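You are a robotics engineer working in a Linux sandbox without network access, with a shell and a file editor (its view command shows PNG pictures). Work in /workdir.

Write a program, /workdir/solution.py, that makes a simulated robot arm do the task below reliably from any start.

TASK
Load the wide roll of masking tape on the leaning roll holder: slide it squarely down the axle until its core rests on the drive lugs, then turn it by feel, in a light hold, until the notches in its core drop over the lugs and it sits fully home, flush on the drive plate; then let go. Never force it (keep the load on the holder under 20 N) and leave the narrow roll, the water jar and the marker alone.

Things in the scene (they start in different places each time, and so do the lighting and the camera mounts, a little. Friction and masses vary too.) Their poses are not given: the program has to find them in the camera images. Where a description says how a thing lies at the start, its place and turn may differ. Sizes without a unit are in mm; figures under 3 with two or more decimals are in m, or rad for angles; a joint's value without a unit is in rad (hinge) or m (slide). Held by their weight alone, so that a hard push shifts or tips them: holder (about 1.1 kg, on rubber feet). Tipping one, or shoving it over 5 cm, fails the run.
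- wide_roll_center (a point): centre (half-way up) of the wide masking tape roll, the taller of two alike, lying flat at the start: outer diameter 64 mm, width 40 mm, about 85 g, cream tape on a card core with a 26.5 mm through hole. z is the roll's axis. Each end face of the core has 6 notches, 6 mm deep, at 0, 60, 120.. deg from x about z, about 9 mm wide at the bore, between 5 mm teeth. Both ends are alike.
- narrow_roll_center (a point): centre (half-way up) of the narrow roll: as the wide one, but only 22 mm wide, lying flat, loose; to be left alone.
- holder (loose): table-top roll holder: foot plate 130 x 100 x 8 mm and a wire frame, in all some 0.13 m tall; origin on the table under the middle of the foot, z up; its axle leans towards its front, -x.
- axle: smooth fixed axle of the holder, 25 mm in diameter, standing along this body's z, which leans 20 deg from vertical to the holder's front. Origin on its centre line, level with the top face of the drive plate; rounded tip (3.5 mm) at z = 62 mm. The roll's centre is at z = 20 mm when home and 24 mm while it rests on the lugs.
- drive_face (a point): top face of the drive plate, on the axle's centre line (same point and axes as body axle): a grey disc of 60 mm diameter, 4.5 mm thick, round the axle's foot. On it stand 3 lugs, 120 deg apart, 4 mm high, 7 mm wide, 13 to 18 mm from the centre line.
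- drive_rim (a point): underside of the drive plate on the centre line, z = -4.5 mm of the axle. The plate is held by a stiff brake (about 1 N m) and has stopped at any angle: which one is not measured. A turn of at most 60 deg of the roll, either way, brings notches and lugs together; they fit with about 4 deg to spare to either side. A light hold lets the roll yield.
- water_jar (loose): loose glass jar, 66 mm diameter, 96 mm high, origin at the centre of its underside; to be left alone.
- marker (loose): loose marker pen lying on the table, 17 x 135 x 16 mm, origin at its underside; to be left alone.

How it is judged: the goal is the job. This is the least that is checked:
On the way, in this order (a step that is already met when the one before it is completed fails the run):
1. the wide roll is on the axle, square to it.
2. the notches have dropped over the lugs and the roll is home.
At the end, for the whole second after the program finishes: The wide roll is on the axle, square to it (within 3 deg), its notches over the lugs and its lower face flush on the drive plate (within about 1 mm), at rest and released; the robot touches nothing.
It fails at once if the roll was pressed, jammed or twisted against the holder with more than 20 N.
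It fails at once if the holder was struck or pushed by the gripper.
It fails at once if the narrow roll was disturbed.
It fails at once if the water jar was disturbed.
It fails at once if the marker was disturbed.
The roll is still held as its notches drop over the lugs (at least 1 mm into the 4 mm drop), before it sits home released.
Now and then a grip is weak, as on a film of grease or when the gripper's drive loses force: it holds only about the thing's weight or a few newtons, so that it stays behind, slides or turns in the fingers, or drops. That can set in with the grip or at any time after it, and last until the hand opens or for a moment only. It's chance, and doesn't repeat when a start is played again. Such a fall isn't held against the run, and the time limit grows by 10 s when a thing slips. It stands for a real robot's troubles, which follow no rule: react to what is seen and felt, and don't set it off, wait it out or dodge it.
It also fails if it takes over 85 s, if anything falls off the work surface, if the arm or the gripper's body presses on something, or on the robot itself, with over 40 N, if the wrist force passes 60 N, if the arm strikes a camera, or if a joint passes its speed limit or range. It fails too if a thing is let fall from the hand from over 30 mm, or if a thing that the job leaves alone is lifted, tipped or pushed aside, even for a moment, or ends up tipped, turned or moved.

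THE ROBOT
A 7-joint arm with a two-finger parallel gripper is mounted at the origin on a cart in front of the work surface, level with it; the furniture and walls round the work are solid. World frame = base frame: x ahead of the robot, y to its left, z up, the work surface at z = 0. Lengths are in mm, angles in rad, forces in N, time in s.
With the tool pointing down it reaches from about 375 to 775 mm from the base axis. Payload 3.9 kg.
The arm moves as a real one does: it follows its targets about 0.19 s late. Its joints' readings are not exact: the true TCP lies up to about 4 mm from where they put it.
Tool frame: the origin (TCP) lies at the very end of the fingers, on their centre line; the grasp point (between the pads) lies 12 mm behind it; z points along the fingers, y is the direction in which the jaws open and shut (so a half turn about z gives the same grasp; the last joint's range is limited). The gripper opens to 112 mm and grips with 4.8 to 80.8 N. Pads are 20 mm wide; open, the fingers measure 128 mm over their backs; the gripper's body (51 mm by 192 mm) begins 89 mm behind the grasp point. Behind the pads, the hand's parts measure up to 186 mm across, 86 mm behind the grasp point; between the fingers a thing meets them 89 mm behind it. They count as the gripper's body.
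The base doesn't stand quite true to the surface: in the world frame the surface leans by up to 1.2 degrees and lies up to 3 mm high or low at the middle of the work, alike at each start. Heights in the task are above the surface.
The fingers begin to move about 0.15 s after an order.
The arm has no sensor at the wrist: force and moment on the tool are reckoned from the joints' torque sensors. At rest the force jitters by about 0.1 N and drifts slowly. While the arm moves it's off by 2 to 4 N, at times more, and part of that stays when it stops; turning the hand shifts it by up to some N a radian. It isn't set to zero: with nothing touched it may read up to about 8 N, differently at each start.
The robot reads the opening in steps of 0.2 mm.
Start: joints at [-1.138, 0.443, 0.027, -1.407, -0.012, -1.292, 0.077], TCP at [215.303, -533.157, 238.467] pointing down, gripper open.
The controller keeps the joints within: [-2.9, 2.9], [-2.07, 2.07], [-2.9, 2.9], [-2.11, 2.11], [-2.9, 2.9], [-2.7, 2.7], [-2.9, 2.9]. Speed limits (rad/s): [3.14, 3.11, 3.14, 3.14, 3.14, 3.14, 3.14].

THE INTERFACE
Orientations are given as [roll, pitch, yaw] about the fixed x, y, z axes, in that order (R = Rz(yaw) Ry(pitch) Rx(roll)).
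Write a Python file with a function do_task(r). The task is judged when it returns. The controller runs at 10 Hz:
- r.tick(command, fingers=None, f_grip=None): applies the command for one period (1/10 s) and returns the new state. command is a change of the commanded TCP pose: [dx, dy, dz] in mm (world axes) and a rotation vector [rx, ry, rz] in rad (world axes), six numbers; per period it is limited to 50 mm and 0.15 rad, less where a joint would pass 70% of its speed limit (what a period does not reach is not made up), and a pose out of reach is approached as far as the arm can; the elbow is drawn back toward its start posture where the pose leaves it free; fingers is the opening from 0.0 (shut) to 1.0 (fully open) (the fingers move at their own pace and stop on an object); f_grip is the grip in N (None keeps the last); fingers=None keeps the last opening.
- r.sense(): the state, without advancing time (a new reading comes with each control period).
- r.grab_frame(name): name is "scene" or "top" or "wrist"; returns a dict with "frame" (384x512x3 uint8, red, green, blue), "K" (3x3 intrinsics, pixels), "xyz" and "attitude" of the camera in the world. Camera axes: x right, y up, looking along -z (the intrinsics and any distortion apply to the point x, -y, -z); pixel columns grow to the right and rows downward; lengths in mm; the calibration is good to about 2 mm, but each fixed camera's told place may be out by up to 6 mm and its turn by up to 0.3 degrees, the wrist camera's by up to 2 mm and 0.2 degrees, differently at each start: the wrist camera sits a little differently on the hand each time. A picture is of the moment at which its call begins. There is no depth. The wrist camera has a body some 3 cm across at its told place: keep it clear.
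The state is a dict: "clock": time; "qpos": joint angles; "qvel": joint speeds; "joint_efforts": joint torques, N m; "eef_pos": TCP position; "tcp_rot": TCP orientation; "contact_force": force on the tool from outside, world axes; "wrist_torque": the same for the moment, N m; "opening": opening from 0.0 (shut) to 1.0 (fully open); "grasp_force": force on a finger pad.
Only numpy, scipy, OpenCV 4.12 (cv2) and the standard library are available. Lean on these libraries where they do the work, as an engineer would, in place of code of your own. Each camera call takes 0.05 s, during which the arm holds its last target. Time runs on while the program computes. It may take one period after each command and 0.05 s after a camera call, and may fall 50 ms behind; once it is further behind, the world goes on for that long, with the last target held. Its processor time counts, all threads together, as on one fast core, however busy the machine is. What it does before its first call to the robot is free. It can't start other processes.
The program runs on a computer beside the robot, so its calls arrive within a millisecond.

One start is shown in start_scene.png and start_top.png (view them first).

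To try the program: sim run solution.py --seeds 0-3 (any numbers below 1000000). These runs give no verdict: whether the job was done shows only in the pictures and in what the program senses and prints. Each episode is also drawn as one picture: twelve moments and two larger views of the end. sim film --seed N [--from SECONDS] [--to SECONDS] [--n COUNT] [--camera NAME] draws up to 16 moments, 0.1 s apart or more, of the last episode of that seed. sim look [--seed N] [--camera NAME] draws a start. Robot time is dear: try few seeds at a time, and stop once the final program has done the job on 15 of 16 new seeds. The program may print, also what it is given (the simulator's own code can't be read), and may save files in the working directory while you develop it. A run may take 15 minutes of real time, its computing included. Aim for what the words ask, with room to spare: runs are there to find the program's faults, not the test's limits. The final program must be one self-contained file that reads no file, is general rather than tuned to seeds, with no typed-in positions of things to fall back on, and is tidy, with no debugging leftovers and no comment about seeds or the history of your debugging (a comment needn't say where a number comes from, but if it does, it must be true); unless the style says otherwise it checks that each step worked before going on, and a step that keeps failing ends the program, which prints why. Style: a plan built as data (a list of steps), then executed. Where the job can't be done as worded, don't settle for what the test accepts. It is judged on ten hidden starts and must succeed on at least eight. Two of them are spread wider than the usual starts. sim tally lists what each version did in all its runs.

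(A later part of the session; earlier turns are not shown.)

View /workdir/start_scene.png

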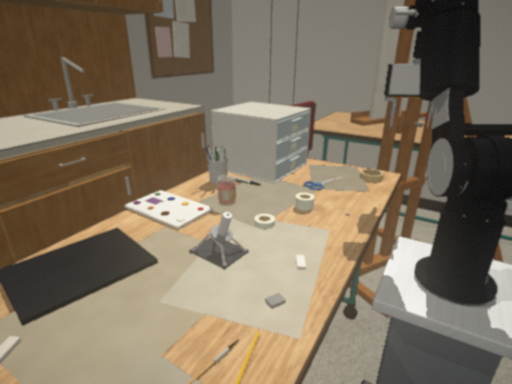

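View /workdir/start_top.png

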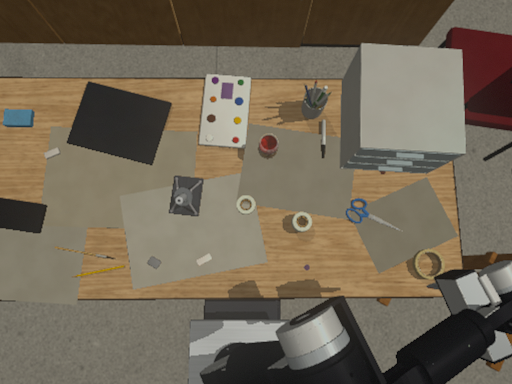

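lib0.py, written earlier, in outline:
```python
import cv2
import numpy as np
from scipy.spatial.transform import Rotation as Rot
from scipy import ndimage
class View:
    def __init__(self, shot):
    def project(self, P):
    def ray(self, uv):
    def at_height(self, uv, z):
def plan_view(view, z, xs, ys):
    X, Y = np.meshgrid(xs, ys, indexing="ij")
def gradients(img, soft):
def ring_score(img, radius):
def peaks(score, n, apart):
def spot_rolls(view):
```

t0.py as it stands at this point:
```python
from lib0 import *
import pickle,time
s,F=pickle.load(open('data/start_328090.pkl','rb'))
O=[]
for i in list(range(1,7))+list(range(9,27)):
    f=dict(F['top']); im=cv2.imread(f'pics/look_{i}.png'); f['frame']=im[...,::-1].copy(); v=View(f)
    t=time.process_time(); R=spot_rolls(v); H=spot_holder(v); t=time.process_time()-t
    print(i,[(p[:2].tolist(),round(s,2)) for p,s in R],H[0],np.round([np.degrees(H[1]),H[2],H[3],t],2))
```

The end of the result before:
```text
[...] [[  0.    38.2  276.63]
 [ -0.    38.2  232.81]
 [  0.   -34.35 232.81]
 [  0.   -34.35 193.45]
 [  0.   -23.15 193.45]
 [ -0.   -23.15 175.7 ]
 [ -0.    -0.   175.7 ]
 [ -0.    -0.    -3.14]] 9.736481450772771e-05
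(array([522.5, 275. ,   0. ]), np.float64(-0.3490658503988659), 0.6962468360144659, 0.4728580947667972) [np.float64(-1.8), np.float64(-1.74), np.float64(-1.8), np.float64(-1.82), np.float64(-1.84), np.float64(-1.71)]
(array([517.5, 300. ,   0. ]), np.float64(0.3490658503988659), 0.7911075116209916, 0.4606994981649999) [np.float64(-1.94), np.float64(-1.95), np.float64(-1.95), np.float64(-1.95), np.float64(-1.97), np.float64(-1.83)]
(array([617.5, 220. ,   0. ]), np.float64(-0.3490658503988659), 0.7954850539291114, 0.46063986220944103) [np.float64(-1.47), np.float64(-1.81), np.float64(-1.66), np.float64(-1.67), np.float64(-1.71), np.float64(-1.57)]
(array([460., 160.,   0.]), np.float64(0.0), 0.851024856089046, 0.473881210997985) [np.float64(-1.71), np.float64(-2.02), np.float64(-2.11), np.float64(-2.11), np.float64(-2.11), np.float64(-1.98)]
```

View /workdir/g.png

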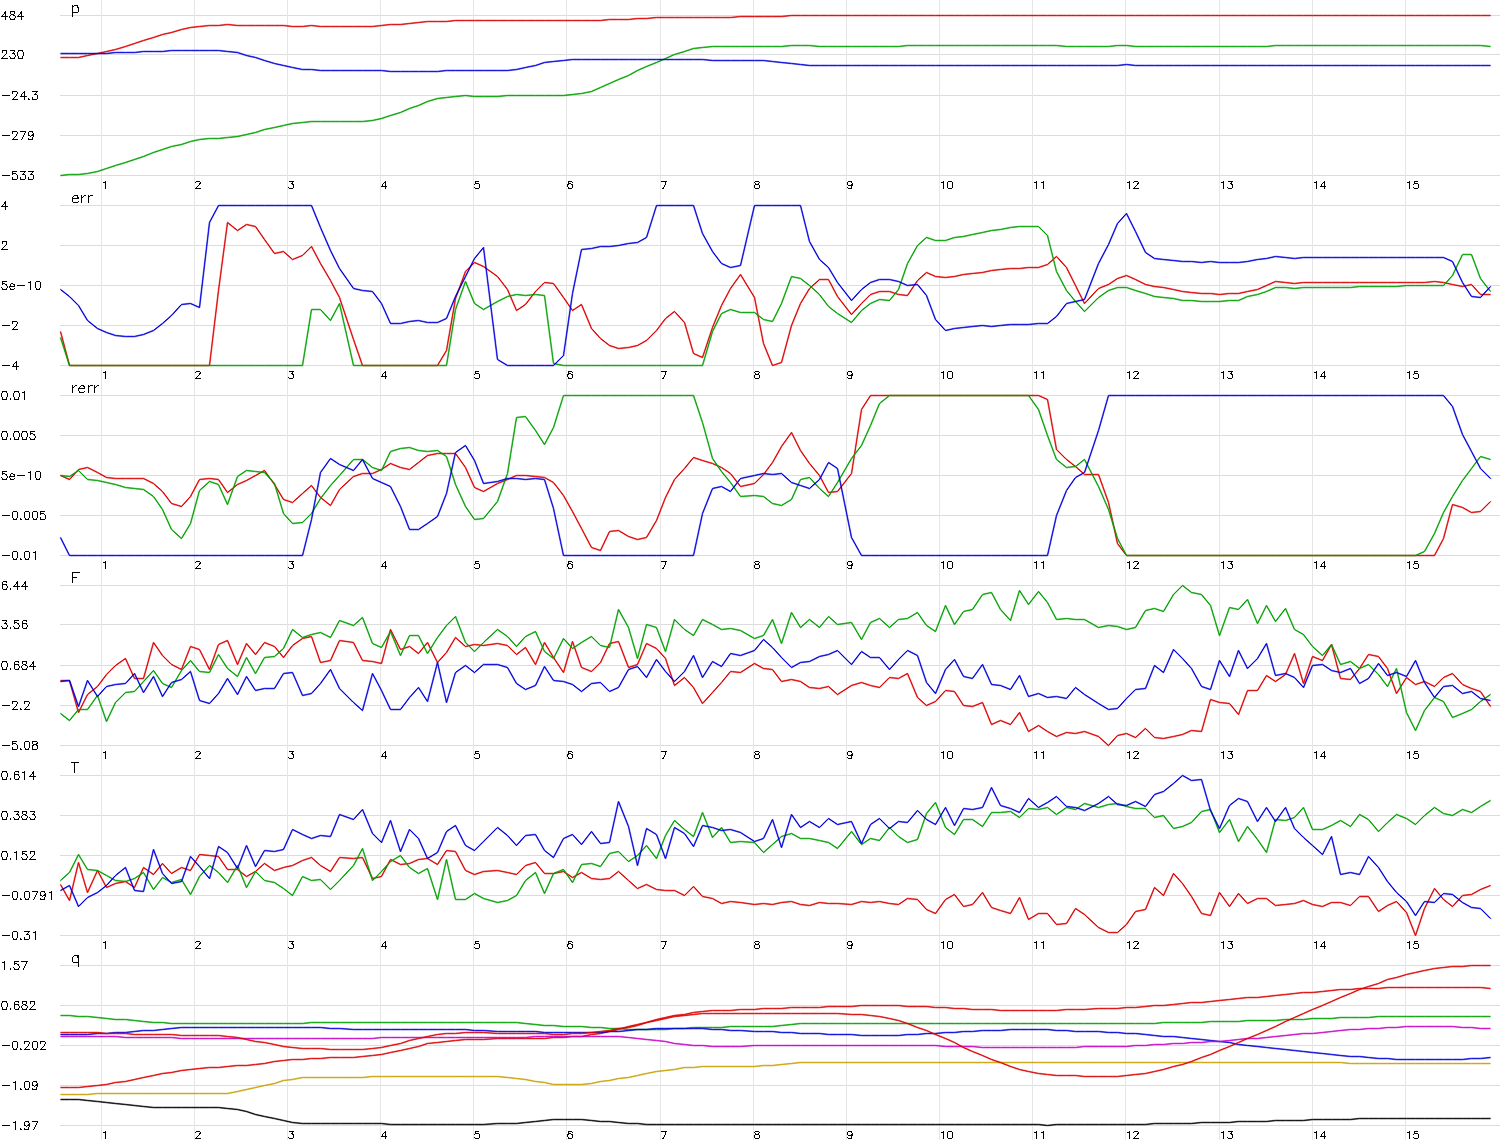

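```bash
cd /workdir; cat > lib1.py <<'E'
from lib0 import *
from scipy.optimize import least_squares
LEAN=np.radians(20)
def circle(r,z,n,a0=0,a1=2*np.pi):
    a=a0+(a1-a0)*(np.arange(n)+.5)/n
    return np.c_[r*np.cos(a),r*np.sin(a),np.full(n,z)], np.c_[-np.sin(a),np.cos(a),np.zeros(n)]
def find_edges(view,P,T,sign,reach):
    """P world points, T tangents (ccw seen from above), sign +1 brighter outside"""
    uv=view.project(P); t=view.project(P+.1*T)-uv; t/=np.linalg.norm(t,axis=1,keepdims=True)
    n=np.c_[-t[:,1],t[:,0]]
    s=np.arange(-reach-1.5,reach+1.6,.5)
    at=uv[:,None,None]+s[None,:,None,None]*n[:,None,None]+np.array([-1,0,1.])[None,None,:,None]*t[:,None,None]
    at=at.reshape(len(P),-1,2).astype(np.float32)
    prof=cv2.remap(view.rgb.astype(np.float32),at[...,0],at[...,1],cv2.INTER_LINEAR,borderMode=cv2.BORDER_REPLICATE).reshape(len(P),-1,3,3).mean(2)
    d=ndimage.gaussian_filter1d(prof,1.2,axis=1,order=1,mode='nearest')*2
    sign=np.broadcast_to(sign,len(P))[:,None]
    g=np.where(sign==0,np.sqrt((d**2).mean(-1)),sign*d.mean(-1))
    mid=g[:,1:-1]; pk=(mid>=g[:,:-2])&(mid>g[:,2:])&(mid>1.5)&(abs(s[1:-1])<=reach)
    score=pk*np.sqrt(abs(mid))*np.exp(-(s[1:-1]/reach)**2)
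    k=score.argmax(1)+1; i=np.arange(len(P))
    a,b,c=g[i,k-1],g[i,k],g[i,k+1]
    off=s[k]+.25*(a-c)/np.minimum(a-2*b+c,-1e-6)
    ok=pk.any(1)&(uv>4).all(1)&(uv<[508,308]).all(1)
    return uv+off[:,None]*n,n,ok
E
cat > t1.py <<'E'
from lib1 import *
import pickle,glob
np.set_printoptions(precision=2,suppress=True,linewidth=200)
# x: pos3, tilt2,yaw, face x, face z, dot r, tip r, foot grow, plate r, cam offs 3, cam rot 3, zlow
def model(x,view):
    Rh=Rot.from_rotvec([x[3],x[4],0])*Rot.from_euler('z',x[5]); Ra=Rh*Rot.from_euler('y',-LEAN)
    face=x[:3]+Rh.apply([x[6],0,x[7]]); cam=Rh.inv().apply(view.pos-x[:3])
    P=[];T=[];S=[]
    for n,h,l in (((1,0),65,50),((0,1),50,65),((-1,0),65,50),((0,-1),50,65)):
        n=np.r_[n,0]; t=np.array([-n[1],n[0],0]); z=x[18] if cam@n>h else 8
        u=np.linspace(-l+8,l-8,24)[:,None]; P.append(x[:3]+Rh.apply(n*(h+x[10])+u*t+[0,0,z])); T.append(np.tile(Rh.apply(t),(24,1))); S+=[1]*24
    c=Ra.inv().apply(view.pos-face); a=np.arctan2(c[1],c[0])
    for (p,t),s in ((circle(x[8],62,24),1),(circle(x[9],59.5,36),-1),(circle(x[11],0,48,a-2.1,a+2.1),-1)):
        P.append(face+Ra.apply(p));T.append(Ra.apply(t));S+=[s]*len(p)
    P=np.vstack(P); P=view.pos+Rot.from_rotvec(view.R@x[15:18]).apply(P-view.pos)-view.R@x[12:15]
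    return P,np.vstack(T),np.array(S)
IM=[]
for f in sorted(glob.glob('data/a_*')):
    D=pickle.load(open(f,'rb')); V=[View(w[1]) for w in D['w'][2:]]
    x0=np.r_[D['H'][0],0,0,D['H'][1],-3,70,4.6,12.3,0,30,np.zeros(6),1]
    sig=np.r_[99,99,9,.02,.02,1,30,30,2,2,2,2,[1.2]*3,[.002]*3,3]; x=x0.copy()
    for reach in (12,10,8,6,4,3,2,2):
        E=[find_edges(v,*model(x,v),reach) for v in V]
        def res(x): return np.concatenate([((v.project(model(x,v)[0])-q)*n).sum(1)[ok] for v,(q,n,ok) in zip(V,E)]+[.3*(x-x0)/sig])
        o=least_squares(res,x,loss='cauchy',f_scale=reach/6,x_scale=sig,max_nfev=15); x=o.x
    print(x[:3],np.degrees(x[3:6]),x[6:12],x[12:15],np.degrees(x[15:18]),x[18:],np.median(abs(o.fun)))
    col=[]
    for v,(q,n,ok) in zip(V,E):
        im=cv2.resize(v.rgb[100:290,140:320,::-1],None,fx=2.5,fy=2.5,interpolation=cv2.INTER_CUBIC)
        for p,k in zip(v.project(model(x,v)[0]),ok): cv2.circle(im,tuple(np.round((p-[140,100]+.5)*2.5-.5).astype(int).tolist()),1,(0,255,0) if k else (0,0,255),-1)
        col.append(im)
    IM.append(np.vstack(col))
cv2.imwrite('m.png',np.hstack(IM))
E
python3 t1.py
```

View /workdir/m.png

```text
[522.27 271.96   0.91] [ -1.56   0.58 -11.64] [-13.02  66.97   4.34  11.77   0.11  29.85] [-5.05 -4.15 -0.38] [ 0.21 -1.44  6.11] [6.] 0.16040244371935364
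[522.72 296.03   1.31] [ 0.49 -0.14 18.83] [-13.28  67.16   4.31  11.72  -0.06  29.79] [ 2.26 -3.14 -0.47] [0.24 0.07 0.05] [6.01] 0.17912549279813098
[613.7  223.24  -2.65] [  0.9   -0.56 -18.63] [ 0.65 68.21  1.68 11.24  0.33 27.58] [-1.53 -4.94 -0.25] [ 0.41 -0.28 -0.01] [6.42] 0.2503209516801147
[462.44 170.13   2.46] [0.47 0.08 1.61] [-12.96  65.08   4.29  11.64  -0.58  29.75] [ 0.76 -3.08  0.1 ] [ 0.42  0.09 -0.01] [6.08] 0.2543141264359761
```

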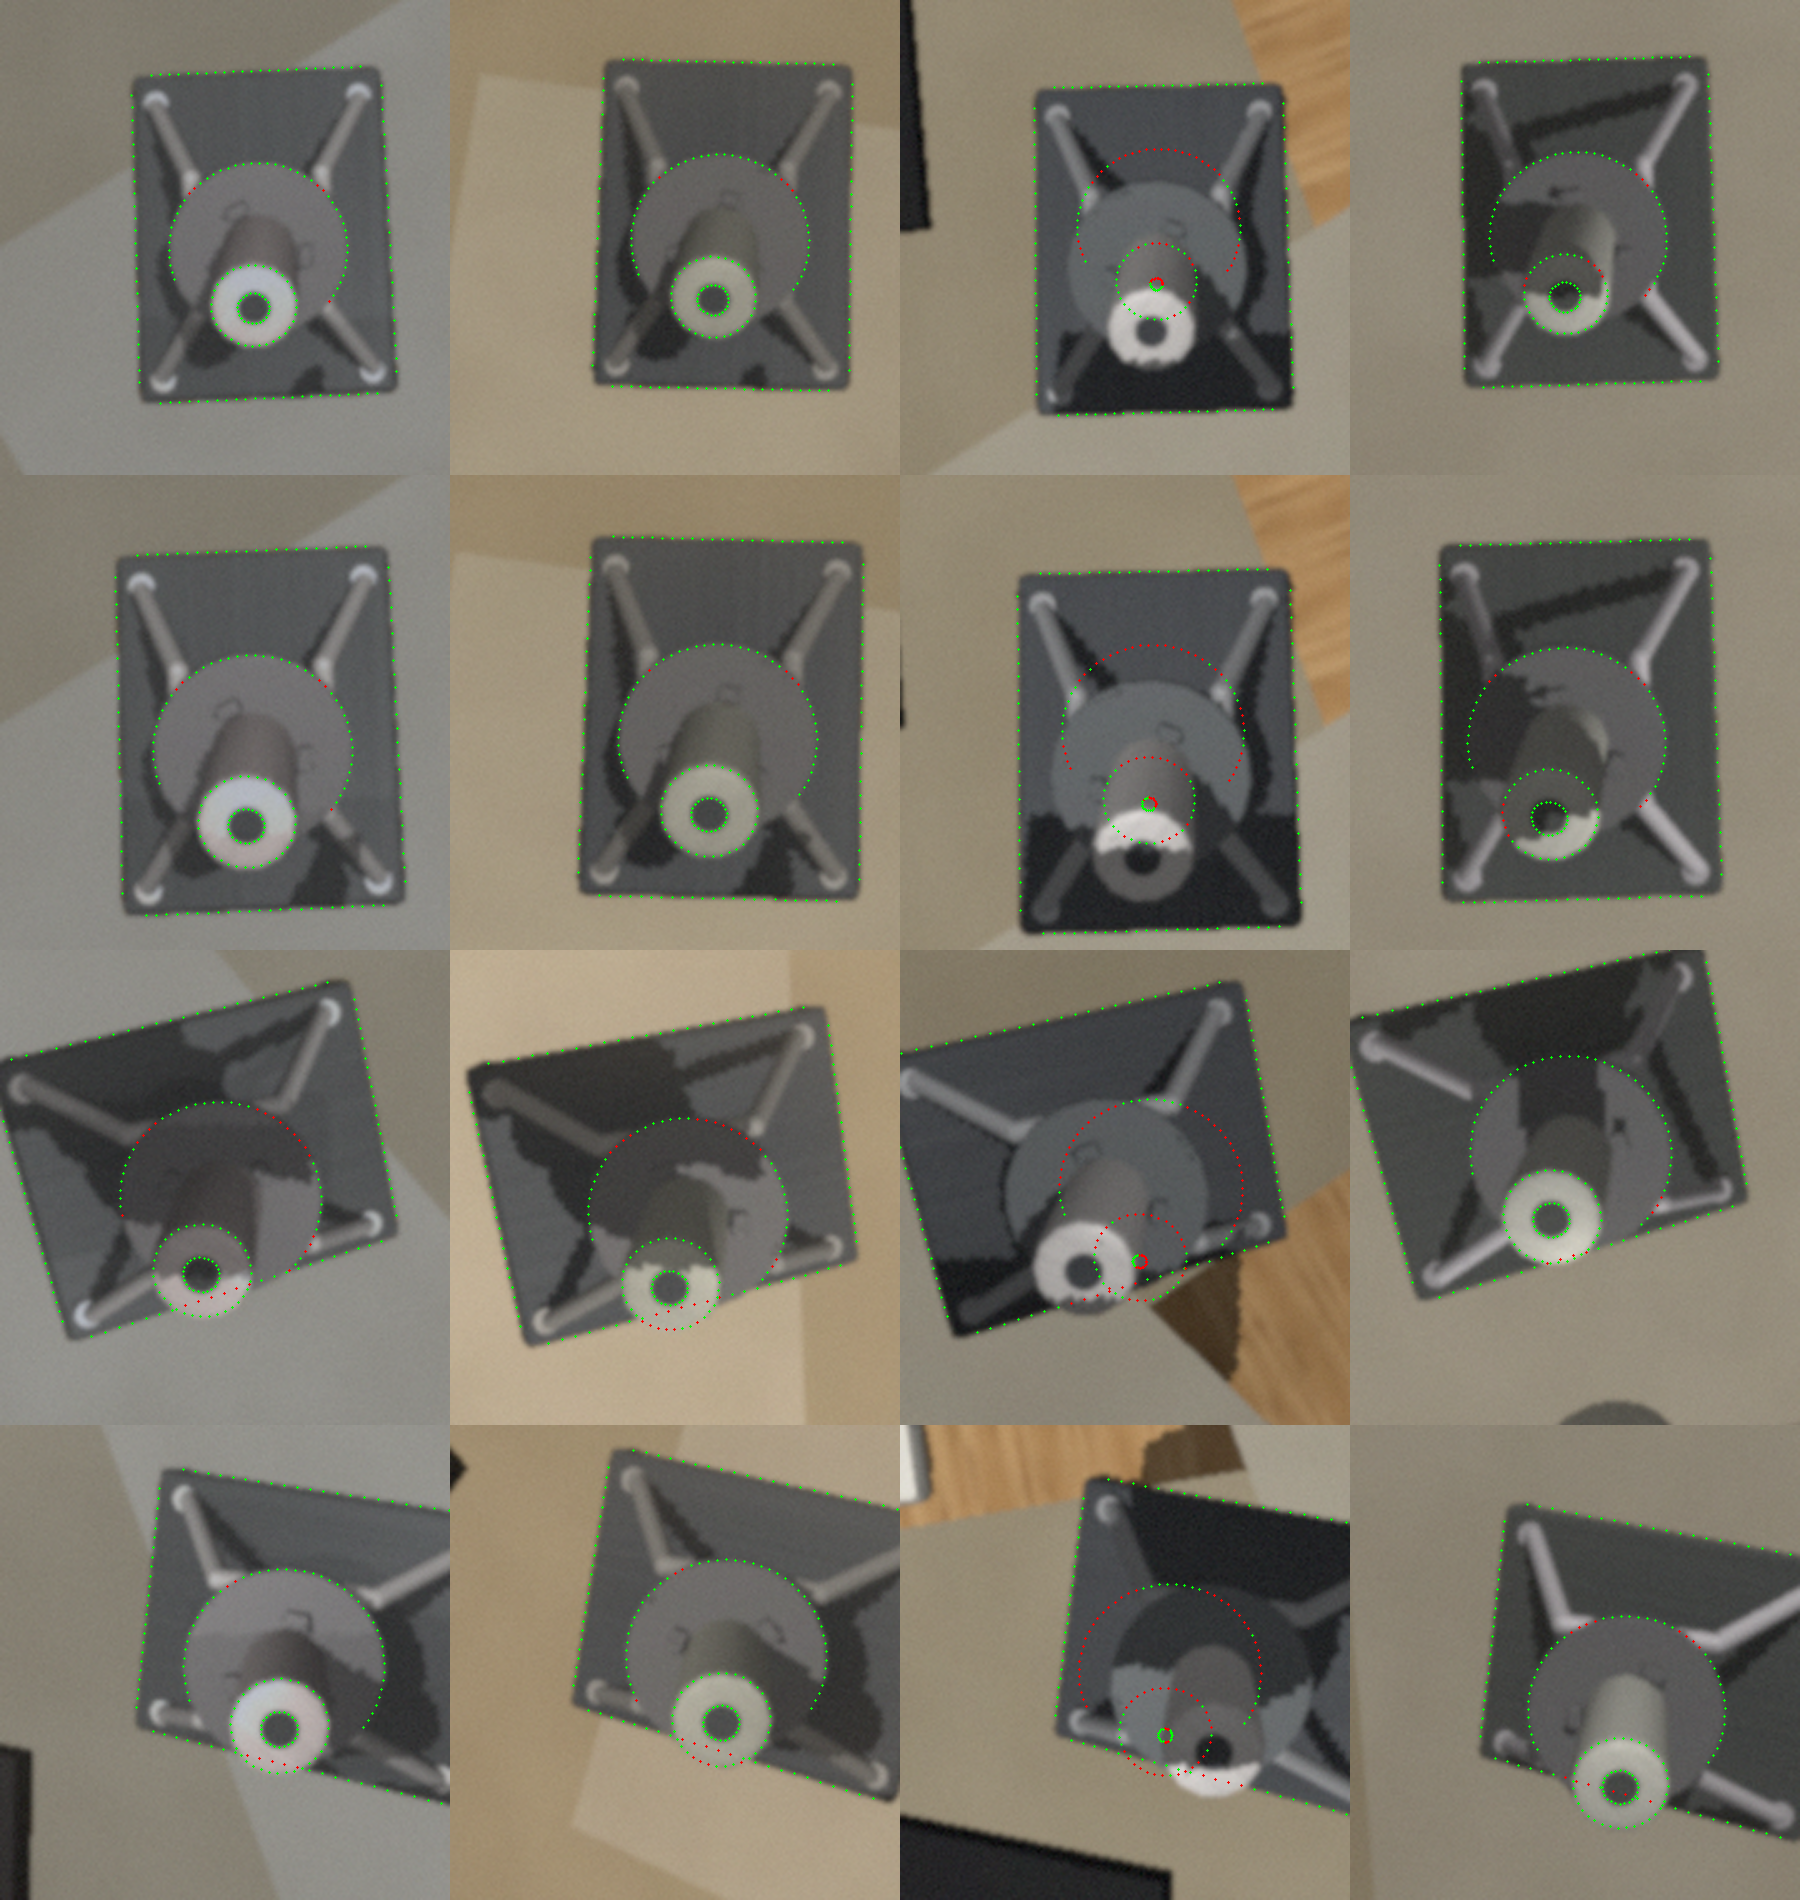

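```bash
cd /workdir; cat > t2.py <<'E'
exec(open('t1.py').read().split("IM=[]")[0])
DS=[pickle.load(open(f,'rb')) for f in sorted(glob.glob('data/a_*'))]
for D in DS:
    g=np.mean([w[1]['frame'].astype(float).mean(-1) for w in D['w']],0)
    d=ndimage.gaussian_filter(g,(1,4),order=(1,0))[322:345]; k=d.argmax(0); i=np.arange(512); a,b,c=d[k-1,i],d[k,i],d[np.minimum(k+1,22),i]
    y=322+k+.5*(a-c)/(a-2*b+c); p=np.polyfit((i-261)/400,y,2); print('bar',p,'k1',p[0]/(p[2]-193))
for D in DS:
    V=[View(w[1]) for w in D['w'][2:]]
    for k1 in (0,-.03):
      def proj(self,P):
        c=(np.asarray(P)-self.pos)@self.R; u=c[...,:2]/c[...,2:]; return u*(1+k1*(u**2).sum(-1,keepdims=True))*np.diag(self.K)[:2]+self.K[:2,2]
      View.project=proj
      x0=np.r_[D['H'][0],0,0,D['H'][1],-13,67,4.3,11.7,0,29.8,np.zeros(6),6]
      sig=np.r_[99,99,9,.02,.02,1,3,3,1,1,1,1,[1.2]*3,[.002]*3,3]; x=x0.copy()
      for reach in (12,10,8,6,4,3,2,2):
        E=[find_edges(v,*model(x,v),reach) for v in V]; c=reach/4
        def res(x): return np.concatenate([c*np.arctan(((v.project(model(x,v)[0])-q)*n).sum(1)[ok]/c) for v,(q,n,ok) in zip(V,E)]+[reach/4*(x-x0)/sig])
        o=least_squares(res,x,x_scale=sig,max_nfev=15); x=o.x
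      print(x[:3],np.degrees(x[3:6]),x[6:12],x[12:15],np.degrees(x[15:18]),x[18:],np.median(abs(o.fun)))
E
python3 t2.py
```

```text
bar [ -0.46  -0.13 332.45] k1 -0.003302498193444262
bar [  0.17  -0.55 334.64] k1 0.0012259231134283443
bar [  0.06  -1.08 336.66] k1 0.00039772492155784193
bar [ -0.59  -0.4  332.29] k1 -0.004229614241362858
[522.41 274.33   2.81] [  0.43  -0.09 -17.49] [-13.22  67.57   4.3   11.68  -0.14  29.65] [ 2.34 -0.9  -0.41] [ 0.05 -0.    0.07] [5.93] 0.17961909460331887
[522.19 274.41   3.38] [  0.44  -0.09 -17.49] [-13.16  67.48   4.29  11.66  -0.17  29.6 ] [ 2.27 -0.78 -0.37] [ 0.05 -0.02  0.06] [6.1] 0.17534349199408955
[522.12 295.86   3.28] [ 0.47 -0.11 18.82] [-13.58  67.84   4.26  11.59  -0.36  29.53] [ 1.93 -1.47 -0.48] [0.05 0.03 0.04] [6.52] 0.179548823649284
[521.92 295.78   3.82] [ 0.47 -0.1  18.82] [-13.53  67.69   4.25  11.57  -0.39  29.5 ] [ 1.87 -1.38 -0.45] [0.06 0.02 0.04] [6.49] 0.1820755003428393
[612.6  223.56   1.45] [  0.46  -0.06 -18.67] [-13.71  68.54   4.26  11.71  -0.24  29.7 ] [-0.38 -1.97 -0.58] [ 0.08 -0.08 -0.01] [6.09] 0.20498128126016915
[612.36 223.64   2.09] [  0.47  -0.04 -18.67] [-13.66  68.42   4.25  11.69  -0.27  29.65] [-0.43 -1.81 -0.53] [ 0.09 -0.09 -0.01] [6.19] 0.20904977933328595
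[461.69 170.04   4.81] [0.49 0.1  1.65] [-13.34  66.07   4.24  11.46  -0.91  29.44] [ 0.38 -0.81 -0.07] [ 0.15  0.05 -0.  ] [6.74] 0.24384960363342595
[461.49 170.04   5.2 ] [0.49 0.11 1.65] [-13.32  66.07   4.23  11.45  -0.9   29.41] [ 0.3  -0.74 -0.03] [ 0.16  0.03 -0.01] [7.02] 0.2432831123894808
```

```bash
cd /workdir; cat > t3.py <<'E'
from lib1 import *
import pickle,glob
np.set_printoptions(precision=2,suppress=True,linewidth=200)
for f in sorted(glob.glob('data/a_*')):
    D=pickle.load(open(f,'rb'))
    for (p,_),w in zip(sorted(D['rolls'][:2],key=lambda q:q[0][1]),D['w'][:2]):
        v=View(w[1]); x=np.r_[p,19]
        def model(x):
            a,b=circle(32,0,48),circle(x[3],0,36)
            return np.vstack([a[0],b[0]])+x[:3],np.vstack([a[1],b[1]]),np.r_[np.zeros(48),np.ones(36)]
        for reach in (14,10,8,6,4,3,2,2):
            q,n,ok=find_edges(v,*model(x),reach)
            o=least_squares(lambda x:((v.project(model(x)[0])-q)*n).sum(1)[ok],x,loss='cauchy',f_scale=reach/5); x=o.x
        print(p,x,np.median(abs(o.fun)))
D=pickle.load(open('data/a_328090.pkl','rb')); T,S=View(D['top']),View(D['scene'])
def tri(a,b):
    A=np.c_[T.ray(a),-S.ray(b)]; t=np.linalg.lstsq(A,S.pos-T.pos,rcond=None)[0]; print(T.pos+t[0]*T.ray(a),S.pos+t[1]*S.ray(b))
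tri((361,148),(275,119)); tri((464,153),(310,108)); tri((360,45),(212,110)); tri((461,50),(250,101)); tri((340,167),(275,180)); tri((316,88),(216,149))
cv2.imwrite('m.png',np.hstack([cv2.resize(T.rgb[20:220,230:490,::-1],None,fx=3,fy=3),cv2.resize(S.rgb[80:280,150:410,::-1],None,fx=3,fy=3)]))
E
python3 t3.py
```

View /workdir/m.png

```text
[ 482.5 -227.5   31. ] [ 486.47 -228.15   14.94   19.8 ] 0.1189064791959575
[ 540. -130.   31.] [ 538.83 -126.53   33.93   19.84] 0.1189524837467847
[ 442.5 -192.5   31. ] [ 445.96 -195.17   31.86   19.98] 0.1237806417446983
[477.5 -30.   31. ] [480.96 -32.08  13.2   20.11] 0.13924934982692583
[ 640. -110.   31.] [ 633.04 -105.39   34.39   19.58] 0.2113412883293045
[530.  -17.5  31. ] [526.08 -14.4   16.42  19.81] 0.16955488859855014
[ 505. -255.   31.] [ 509.97 -247.64   14.86   19.63] 0.17725015651449738
[450.   17.5  31. ] [451.97  27.79  35.04  19.75] 0.1621545972640265
[ 654.34 -308.34  245.31] [ 610.1  -327.13  237.19]
[ 643.36 -599.05  233.48] [ 582.13 -619.13  226.62]
[ 953.49 -313.19  269.14] [ 898.12 -347.83  246.65]
[ 945.76 -607.96  254.23] [ 885.17 -638.62  236.63]
[ 656.26 -294.75   13.76] [ 605.26 -314.88    5.41]
[ 876.58 -201.78  148.74] [ 815.12 -237.29  126.19]
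```

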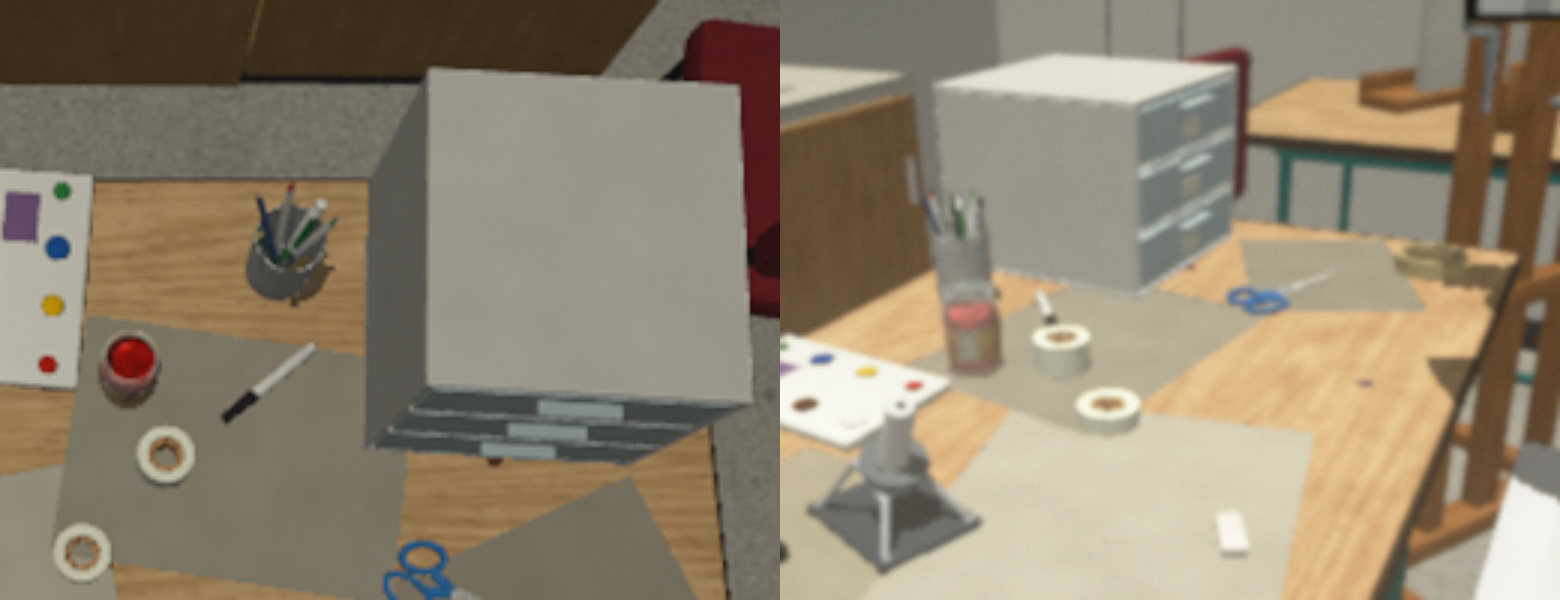

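```bash
cd /workdir; python3 - <<'E'
exec(open('t3.py').read().split("for f in")[0])
D=pickle.load(open('data/a_328090.pkl','rb')); T,S=View(D['top']),View(D['scene'])
for a,b in (((372.7,148.3),(269.3,114)),((480.7,153.3),(302,101.7)),((373.3,43),(202,109)),((476,49),(243.3,98.3))):
    A=np.c_[T.ray(a),-S.ray(b)]; t=np.linalg.lstsq(A,S.pos-T.pos,rcond=None)[0]; print(T.pos+t[0]*T.ray(a),S.pos+t[1]*S.ray(b),T.at_height(a,245))
E
cat > part_vision.py <<'E'
"""Load the wide roll of masking tape on the leaning roll holder.

Units: mm, rad, N, s. The job is the list PLAN at the end of the file.
"""
from collections import namedtuple

import cv2
import numpy as np
from scipy import ndimage
from scipy.optimize import least_squares
from scipy.spatial.transform import Rotation as Rot

cv2.setNumThreads(1)

# Sizes from the task.
ROLL_RADIUS, ROLL_WIDTH, NARROW_WIDTH = 32.0, 40.0, 22.0
AXLE_LEAN, AXLE_LENGTH, LUG_HEIGHT = np.radians(20), 62.0, 4.0
FOOT, MARKER, JAR = (130.0, 100.0, 8.0), (135.0, 17.0, 16.0), (66.0, 66.0, 96.0)

# Sizes as measured in the cameras' pictures.
DRAWERS = (310.0, 290.0, 245.0)
FACE_IN_HOLDER = np.array([-13.4, 0.0, 67.7])
TAPE_OUTER, TAPE_INNER = 31.45, 19.5              # edges of the tape's end face
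DOT_RADIUS, TIP_RADIUS, PLATE_RADIUS = 4.3, 11.7, 29.7
LAST_ROW = 308                                    # the hand hides the wrist picture below this row

X, Y, Z = np.eye(3)


class Pose:
    """A rigid frame: position p and rotation matrix R."""

    def __init__(self, p=(0, 0, 0), R=np.eye(3)):
        self.p, self.R = np.array(p, float), R

    def __mul__(self, other):
        return Pose(self.apply(other.p), self.R @ other.R)

    def apply(self, points):
        return np.asarray(points) @ self.R.T + self.p

    def inv(self):
        return Pose(-self.p @ self.R, self.R.T)


def turn(rotvec):
    return Pose(R=Rot.from_rotvec(rotvec).as_matrix())


def from_rpy(p, rpy):
    return Pose(p, Rot.from_euler("xyz", rpy).as_matrix())


def tilt(pose):
    """Angle between a frame's z and the z of its parent."""
    return np.arccos(np.clip(pose.R[2, 2], -1, 1))


def bearing(p):
    return np.arctan2(p[1], p[0])


# ---------------------------------------------------------------- coarse vision

class View:
    """A picture with its pinhole camera (z ahead, y down)."""

    def __init__(self, shot):
        self.rgb = shot["frame"].astype(np.float32)
        self.K = np.asarray(shot["K"], float)
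        self.pose = from_rpy(shot["xyz"], shot["attitude"]) * turn(np.pi * X)

    def project(self, points):
        c = (points - self.pose.p) @ self.pose.R
        return c[..., :2] / c[..., 2:] * np.diag(self.K)[:2] + self.K[:2, 2]


class PlanView:
    """A picture resampled on a level plane, searched for shapes by the direction of their edges."""

    def __init__(self, view, z, xs=(280, 880), ys=(-500, 520), cell=2.5):
        self.cell = cell
        self.grid = np.stack(np.meshgrid(np.arange(*xs, cell), np.arange(*ys, cell), z, indexing="ij"), -1)[:, :, 0]
        self.rgb = cv2.remap(view.rgb, view.project(self.grid).astype(np.float32), None,
                             cv2.INTER_LINEAR, borderMode=cv2.BORDER_REPLICATE)
        log = np.log(self.rgb + 12)
        gx, gy = cv2.Sobel(log, -1, 0, 1) / 8, cv2.Sobel(log, -1, 1, 0) / 8
        norm = np.sqrt((gx ** 2 + gy ** 2).sum(-1, keepdims=True) + 0.06 ** 2)
        self.gx, self.gy = gx / norm, gy / norm

    def kernel_grid(self, radius):
        n = int(radius / self.cell) + 3
        return np.mgrid[-n:n + 1, -n:n + 1] * self.cell

    def ring_score(self, radius):
        a, b = self.kernel_grid(radius)
        weight = np.exp(-((np.hypot(a, b) - radius) / self.cell) ** 2)
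        weight, angle = weight / weight.sum(), 2 * np.arctan2(b, a)
        return (cv2.filter2D((self.gx ** 2 - self.gy ** 2).sum(-1), -1, weight * np.cos(angle))
                + cv2.filter2D((2 * self.gx * self.gy).sum(-1), -1, weight * np.sin(angle)))

    def rings(self, count):
        """The best roll-sized rings: (score, centre, whether its middle is red)."""
        score = np.minimum(self.ring_score(TAPE_OUTER), self.ring_score(TAPE_INNER - 1))
        found, n = [], int(15 / self.cell)
        for _ in range(count):
            _, best, _, (j, i) = cv2.minMaxLoc(score)
            red, green, _ = self.rgb[max(i - n, 0):i + n + 1, max(j - n, 0):j + n + 1].mean((0, 1))
            found.append((best, self.grid[i, j], red > 2 * green))
            cv2.circle(score, (j, i), int(50 / self.cell), -1.0, -1)
        return found

    def rectangles(self, parts, yaws):
        """Score and pose on the table of a figure made of (x offset, length, width, +1 dark or -1 light) parts."""
        gx, gy = self.gx.sum(-1), self.gy.sum(-1)
        a, b = self.kernel_grid(max(np.hypot(abs(x) + length / 2, width / 2) for x, length, width, _ in parts))
        found = []
        for yaw in yaws:
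            c, s = np.cos(yaw), np.sin(yaw)
            ku = kv = 0
            for x, length, width, sign in parts:
                u, v = c * a + s * b - x, c * b - s * a
                ku += sign * np.sign(u) * np.exp(-((abs(u) - length / 2) / self.cell) ** 2) * (abs(v) < width / 2)
                kv += sign * np.sign(v) * np.exp(-((abs(v) - width / 2) / self.cell) ** 2) * (abs(u) < length / 2)
            score = cv2.filter2D(gx, -1, c * ku - s * kv) + cv2.filter2D(gy, -1, s * ku + c * kv)
            _, best, _, (j, i) = cv2.minMaxLoc(score)
            found.append((best / np.sqrt(3) / (abs(ku) + abs(kv)).sum(), Pose(self.grid[i, j] * [1, 1, 0]) * turn(yaw * Z)))
        return max(found, key=lambda f: f[0])


def spot_holder(view):
    return PlanView(view, FOOT[2]).rectangles([(0, *FOOT[:2], 1)], np.radians(np.arange(-90, 90, 5)))


def spot_marker(view):
    barrel, cap = (22, 90, MARKER[1], -1), (-45, 45, MARKER[1], 1)
    return PlanView(view, MARKER[2], cell=3.5).rectangles([barrel, cap], np.radians(np.arange(0, 360, 6)))


def spot_drawers(view):
    plan = PlanView(view, DRAWERS[2], (400, 1100), (-720, 650), cell=6.0)
    return plan.rectangles([(0, *DRAWERS[:2], -1)], np.radians(np.arange(-45, 45, 3)))


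# ---------------------------------------------------------------- fine vision

def arc(radius, z, count, sign, middle=0.0, half=np.pi):
    """Edge samples (point, anticlockwise tangent, sign); sign: +1 lighter outside, -1 darker, 0 either."""
    a = middle + half * (2 * (np.arange(count) + 0.5) / count - 1)
    one = np.ones(count)
    return np.stack([radius * np.cos(a), radius * np.sin(a), z * one, -np.sin(a), np.cos(a), 0 * one, sign * one], 1)


def segment(start, end, count, sign):
    """Edge samples as those of arc, along a straight line."""
    tangent = (end - start) / np.linalg.norm(end - start)
    return np.hstack([np.linspace(start, end, count), np.tile([*tangent, sign], (count, 1))])


def find_edges(view, pose, samples, reach):
    """For the samples with an edge within reach pixels across them: their points, the edge pixels and normals."""
    uv = view.project(pose.apply(samples[:, :3]))
    along = view.project(pose.apply(samples[:, :3] + 0.1 * samples[:, 3:6])) - uv
    along /= np.linalg.norm(along, axis=1, keepdims=True)
    normal = along[:, ::-1] * [-1, 1]
    s = np.arange(-reach - 1.5, reach + 1.6, 0.5)
    line = uv[:, None] + s[:, None] * normal[:, None]
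    profile = sum(cv2.remap(view.rgb, (line + k * along[:, None]).astype(np.float32), None,
                            cv2.INTER_LINEAR, borderMode=cv2.BORDER_REPLICATE) for k in (-1, 0, 1)) / 3
    slope = 2 * ndimage.gaussian_filter1d(profile, 1.2, axis=1, order=1, mode="nearest")
    sign = samples[:, 6:]
    g = np.where(sign == 0, np.sqrt((slope ** 2).mean(-1)), sign * slope.mean(-1))
    before, here, after, s = g[:, :-2], g[:, 1:-1], g[:, 2:], s[1:-1]
    peak = (here >= before) & (here > after) & (here > 2) & (abs(s) <= reach)
    ok = peak.any(1) & (uv > 4).all(1) & (uv < [view.rgb.shape[1] - 4, LAST_ROW]).all(1)
    best = np.flatnonzero(ok), (peak * np.sqrt(abs(here)) * np.exp(-(s / reach) ** 2)).argmax(1)[ok]
    offset = s[best[1]] + 0.25 * (before - after)[best] / (before - 2 * here + after)[best]
    return samples[ok, :3], uv[ok] + offset[:, None] * normal[ok], normal[ok]


def fit_edges(views, outline, guess, spread, reaches):
    """Refine a pose so that outline(eye) lies on the pictures' edges; returns it and the share of edges that agree.

    spread: how far (3 shifts, 3 turns, in the thing's own axes) the guess may be out.
    """
    def pose_at(x):
        return guess * Pose(x[:3] * spread[:3], cv2.Rodrigues(x[3:] * spread[3:])[0])

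    def misses(x):
        pose = pose_at(x)
        return np.concatenate([((view.project(pose.apply(points)) - pixels) * normals).sum(1)
                               for view, (points, pixels, normals) in zip(views, edges)])

    x, spread = np.zeros(6), np.asarray(spread)
    samples = [outline(guess.inv().apply(view.pose.p)) for view in views]
    for reach in reaches:
        edges = [find_edges(view, pose_at(x), s, reach) for view, s in zip(views, samples)]
        x = least_squares(lambda x: np.concatenate([np.arctan(misses(x) * 3 / reach), 0.5 * x]), x,
                          method="lm", x_scale=1.0, ftol=1e-3, max_nfev=40).x
    return pose_at(x), (abs(misses(x)) < 0.8).sum() / sum(map(len, samples))


AXLE_IN_HOLDER = Pose(FACE_IN_HOLDER) * turn(-AXLE_LEAN * Y)


def foot_outline(eye):
    sides = []
    for out in (X, Y, -X, -Y):
        along = np.cross(Z, out)
        away, half = abs(out @ FOOT) / 2, abs(along @ FOOT) / 2 - 8
        middle = away * out + (FOOT[2] - 2 * (eye @ out > away)) * Z
        sides.append(segment(middle - half * along, middle + half * along, 24, 1))
    return np.vstack(sides)


def axle_outline(eye):
    return np.vstack([arc(DOT_RADIUS, AXLE_LENGTH, 24, 1), arc(TIP_RADIUS, AXLE_LENGTH - 2.5, 32, -1),
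                      arc(PLATE_RADIUS, 0, 48, -1, bearing(eye), 2.0)])


def holder_outline(eye):
    axle = axle_outline(AXLE_IN_HOLDER.inv().apply(eye))
    axle[:, :3], axle[:, 3:6] = AXLE_IN_HOLDER.apply(axle[:, :3]), axle[:, 3:6] @ AXLE_IN_HOLDER.R.T
    return np.vstack([foot_outline(eye), axle])


def face_outline(eye):
    """The roll's upper end face; a roll's frame has its origin in the middle of the lower one."""
    return np.vstack([arc(TAPE_OUTER, ROLL_WIDTH, 60, 0), arc(TAPE_INNER, ROLL_WIDTH, 48, 1)])

E
cat > t4.py <<'E'
from part_vision import *
import pickle,time
s,F=pickle.load(open('data/start_328090.pkl','rb'))
O=[]
for i in list(range(1,7))+list(range(9,27)):
    f=dict(F['top']); im=cv2.imread(f'pics/look_{i}.png'); f['frame']=im[...,::-1].copy(); v=View(f)
    t=time.process_time(); R=PlanView(v,31.).rings(4); o=[spot_holder(v),spot_marker(v),spot_drawers(v)]; t=time.process_time()-t
    print(i,[(round(s,2),int(r)) for s,p,r in R],[(round(float(s),2),p.p[:2].tolist(),round(np.degrees(bearing(p.R[:,0])))) for s,p in o],round(t,2))
E
python3 t4.py
```

```text
[ 651.72 -339.1   251.38] [ 640.95 -343.98  249.63] [ 653.58 -340.92  245.  ]
[ 638.56 -637.77  247.66] [ 627.66 -641.72  246.8 ] [ 639.3  -639.24  245.  ]
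[ 972.11 -358.02  247.63] [ 960.91 -365.61  243.44] [ 973.64 -358.81  245.  ]
[ 953.04 -655.72  246.73] [ 936.27 -664.78  242.47] [ 954.01 -656.7   245.  ]
1 [(0.87, 0), (0.74, 0), (0.62, 1), (0.37, 0)] [(0.87, [547.5, 317.5], 20), (0.7, [752.5, -276.0], -12), (0.53, [850.0, -474.0], -3)] 0.63
2 [(0.87, 0), (0.76, 0), (0.58, 1), (0.27, 0)] [(0.89, [540.0, 190.0], -15), (0.66, [745.5, -262.0], -42), (0.75, [838.0, -468.0], 0)] 0.62
3 [(0.9, 0), (0.82, 0), (0.55, 1), (0.43, 0)] [(0.87, [600.0, 150.0], 5), (0.66, [773.5, -248.0], -36), (0.64, [826.0, -480.0], -3)] 0.62
4 [(0.89, 0), (0.81, 0), (0.58, 1), (0.37, 0)] [(0.91, [495.0, 192.5], 20), (0.64, [749.0, -230.5], -18), (0.65, [808.0, -468.0], 0)] 0.62
5 [(0.86, 0), (0.84, 0), (0.57, 1), (0.31, 0)] [(0.79, [475.0, 237.5], -5), (0.66, [724.5, -248.0], -6), (0.84, [814.0, -462.0], -3)] 0.63
6 [(0.86, 0), (0.79, 0), (0.49, 1), (0.3, 0)] [(0.83, [582.5, 220.0], -5), (0.76, [710.5, -195.5], -12), (0.74, [814.0, -474.0], -3)] 0.64
9 [(0.91, 0), (0.8, 0), (0.54, 1), (0.27, 0)] [(0.8, [600.0, 280.0], -10), (0.72, [738.5, -230.5], -30), (0.61, [838.0, -462.0], -3)] 0.64
10 [(0.86, 0), (0.85, 0), (0.51, 1), (0.33, 0)] [(0.83, [515.0, 287.5], 15), (0.76, [731.5, -220.0], 0), (0.79, [856.0, -438.0], 3)] 0.64
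11 [(0.88, 0), (0.87, 0), (0.56, 1), (0.28, 0)] [(0.84, [537.5, 302.5], 0), (0.73, [742.0, -241.0], -30), (0.79, [814.0, -492.0], -3)] 0.67
12 [(0.86, 0), (0.8, 0), (0.54, 1), (0.28, 0)] [(0.81, [530.0, 115.0], -10), (0.65, [752.5, -209.5], -18), (0.83, [826.0, -444.0], -3)] 0.67
13 [(0.88, 0), (0.85, 0), (0.48, 1), (0.28, 0)] [(0.92, [457.5, 172.5], -20), (0.79, [679.0, -255.0], 24), (0.72, [790.0, -486.0], -3)] 0.67
14 [(0.9, 0), (0.72, 0), (0.59, 1), (0.28, 0)] [(0.86, [492.5, 177.5], -15), (0.57, [644.0, -451.0], -96), (0.84, [796.0, -468.0], -6)] 0.68
15 [(0.87, 0), (0.56, 0), (0.43, 1), (0.3, 0)] [(0.84, [552.5, 252.5], -10), (0.74, [763.0, -230.5], -42), (0.47, [832.0, -24.0], 0)] 0.7
16 [(0.91, 0), (0.78, 0), (0.6, 1), (0.42, 0)] [(0.9, [475.0, 302.5], 15), (0.69, [721.0, -199.0], -30), (0.68, [808.0, -480.0], -3)] 0.68
17 [(0.88, 0), (0.86, 0), (0.54, 1), (0.26, 0)] [(0.75, [532.5, 277.5], -20), (0.8, [717.5, -244.5], -30), (0.54, [826.0, -480.0], -3)] 0.69
18 [(0.87, 0), (0.86, 0), (0.58, 1), (0.3, 0)] [(0.84, [520.0, 147.5], -5), (0.7, [738.5, -248.0], -6), (0.77, [820.0, -480.0], -3)] 0.7
19 [(0.89, 0), (0.88, 0), (0.61, 1), (0.35, 0)] [(0.8, [632.5, 115.0], -5), (0.62, [787.5, -258.5], -24), (0.48, [850.0, -486.0], -3)] 0.69
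20 [(0.83, 0), (0.66, 0), (0.52, 1), (0.37, 0)] [(0.8, [575.0, 125.0], 0), (0.69, [714.0, -244.5], -18), (0.79, [820.0, -474.0], -3)] 0.7
21 [(0.84, 0), (0.71, 0), (0.51, 1), (0.29, 0)] [(0.8, [482.5, 327.5], -15), (0.69, [763.0, -223.5], -54), (0.81, [820.0, -462.0], -3)] 0.7
22 [(0.85, 0), (0.67, 0), (0.52, 1), (0.28, 0)] [(0.87, [475.0, 192.5], 0), (0.62, [728.0, -209.5], -12), (0.71, [820.0, -456.0], -3)] 0.72
23 [(0.86, 0), (0.84, 0), (0.59, 1), (0.28, 0)] [(0.83, [587.5, 242.5], -20), (0.71, [689.5, -178.0], -24), (0.84, [784.0, -462.0], -3)] 0.69
24 [(0.85, 0), (0.85, 0), (0.57, 1), (0.28, 0)] [(0.85, [567.5, 197.5], 5), (0.75, [665.0, -223.5], -12), (0.8, [790.0, -480.0], -3)] 0.69
25 [(0.88, 0), (0.57, 0), (0.44, 1), (0.3, 0)] [(0.82, [605.0, 180.0], -15), (0.68, [773.5, -220.0], -60), (0.78, [802.0, -462.0], -6)] 0.7
26 [(0.84, 0), (0.81, 0), (0.61, 1), (0.28, 0)] [(0.82, [565.0, 292.5], 0), (0.67, [763.0, -279.5], -18), (0.49, [838.0, -492.0], -3)] 0.71
```

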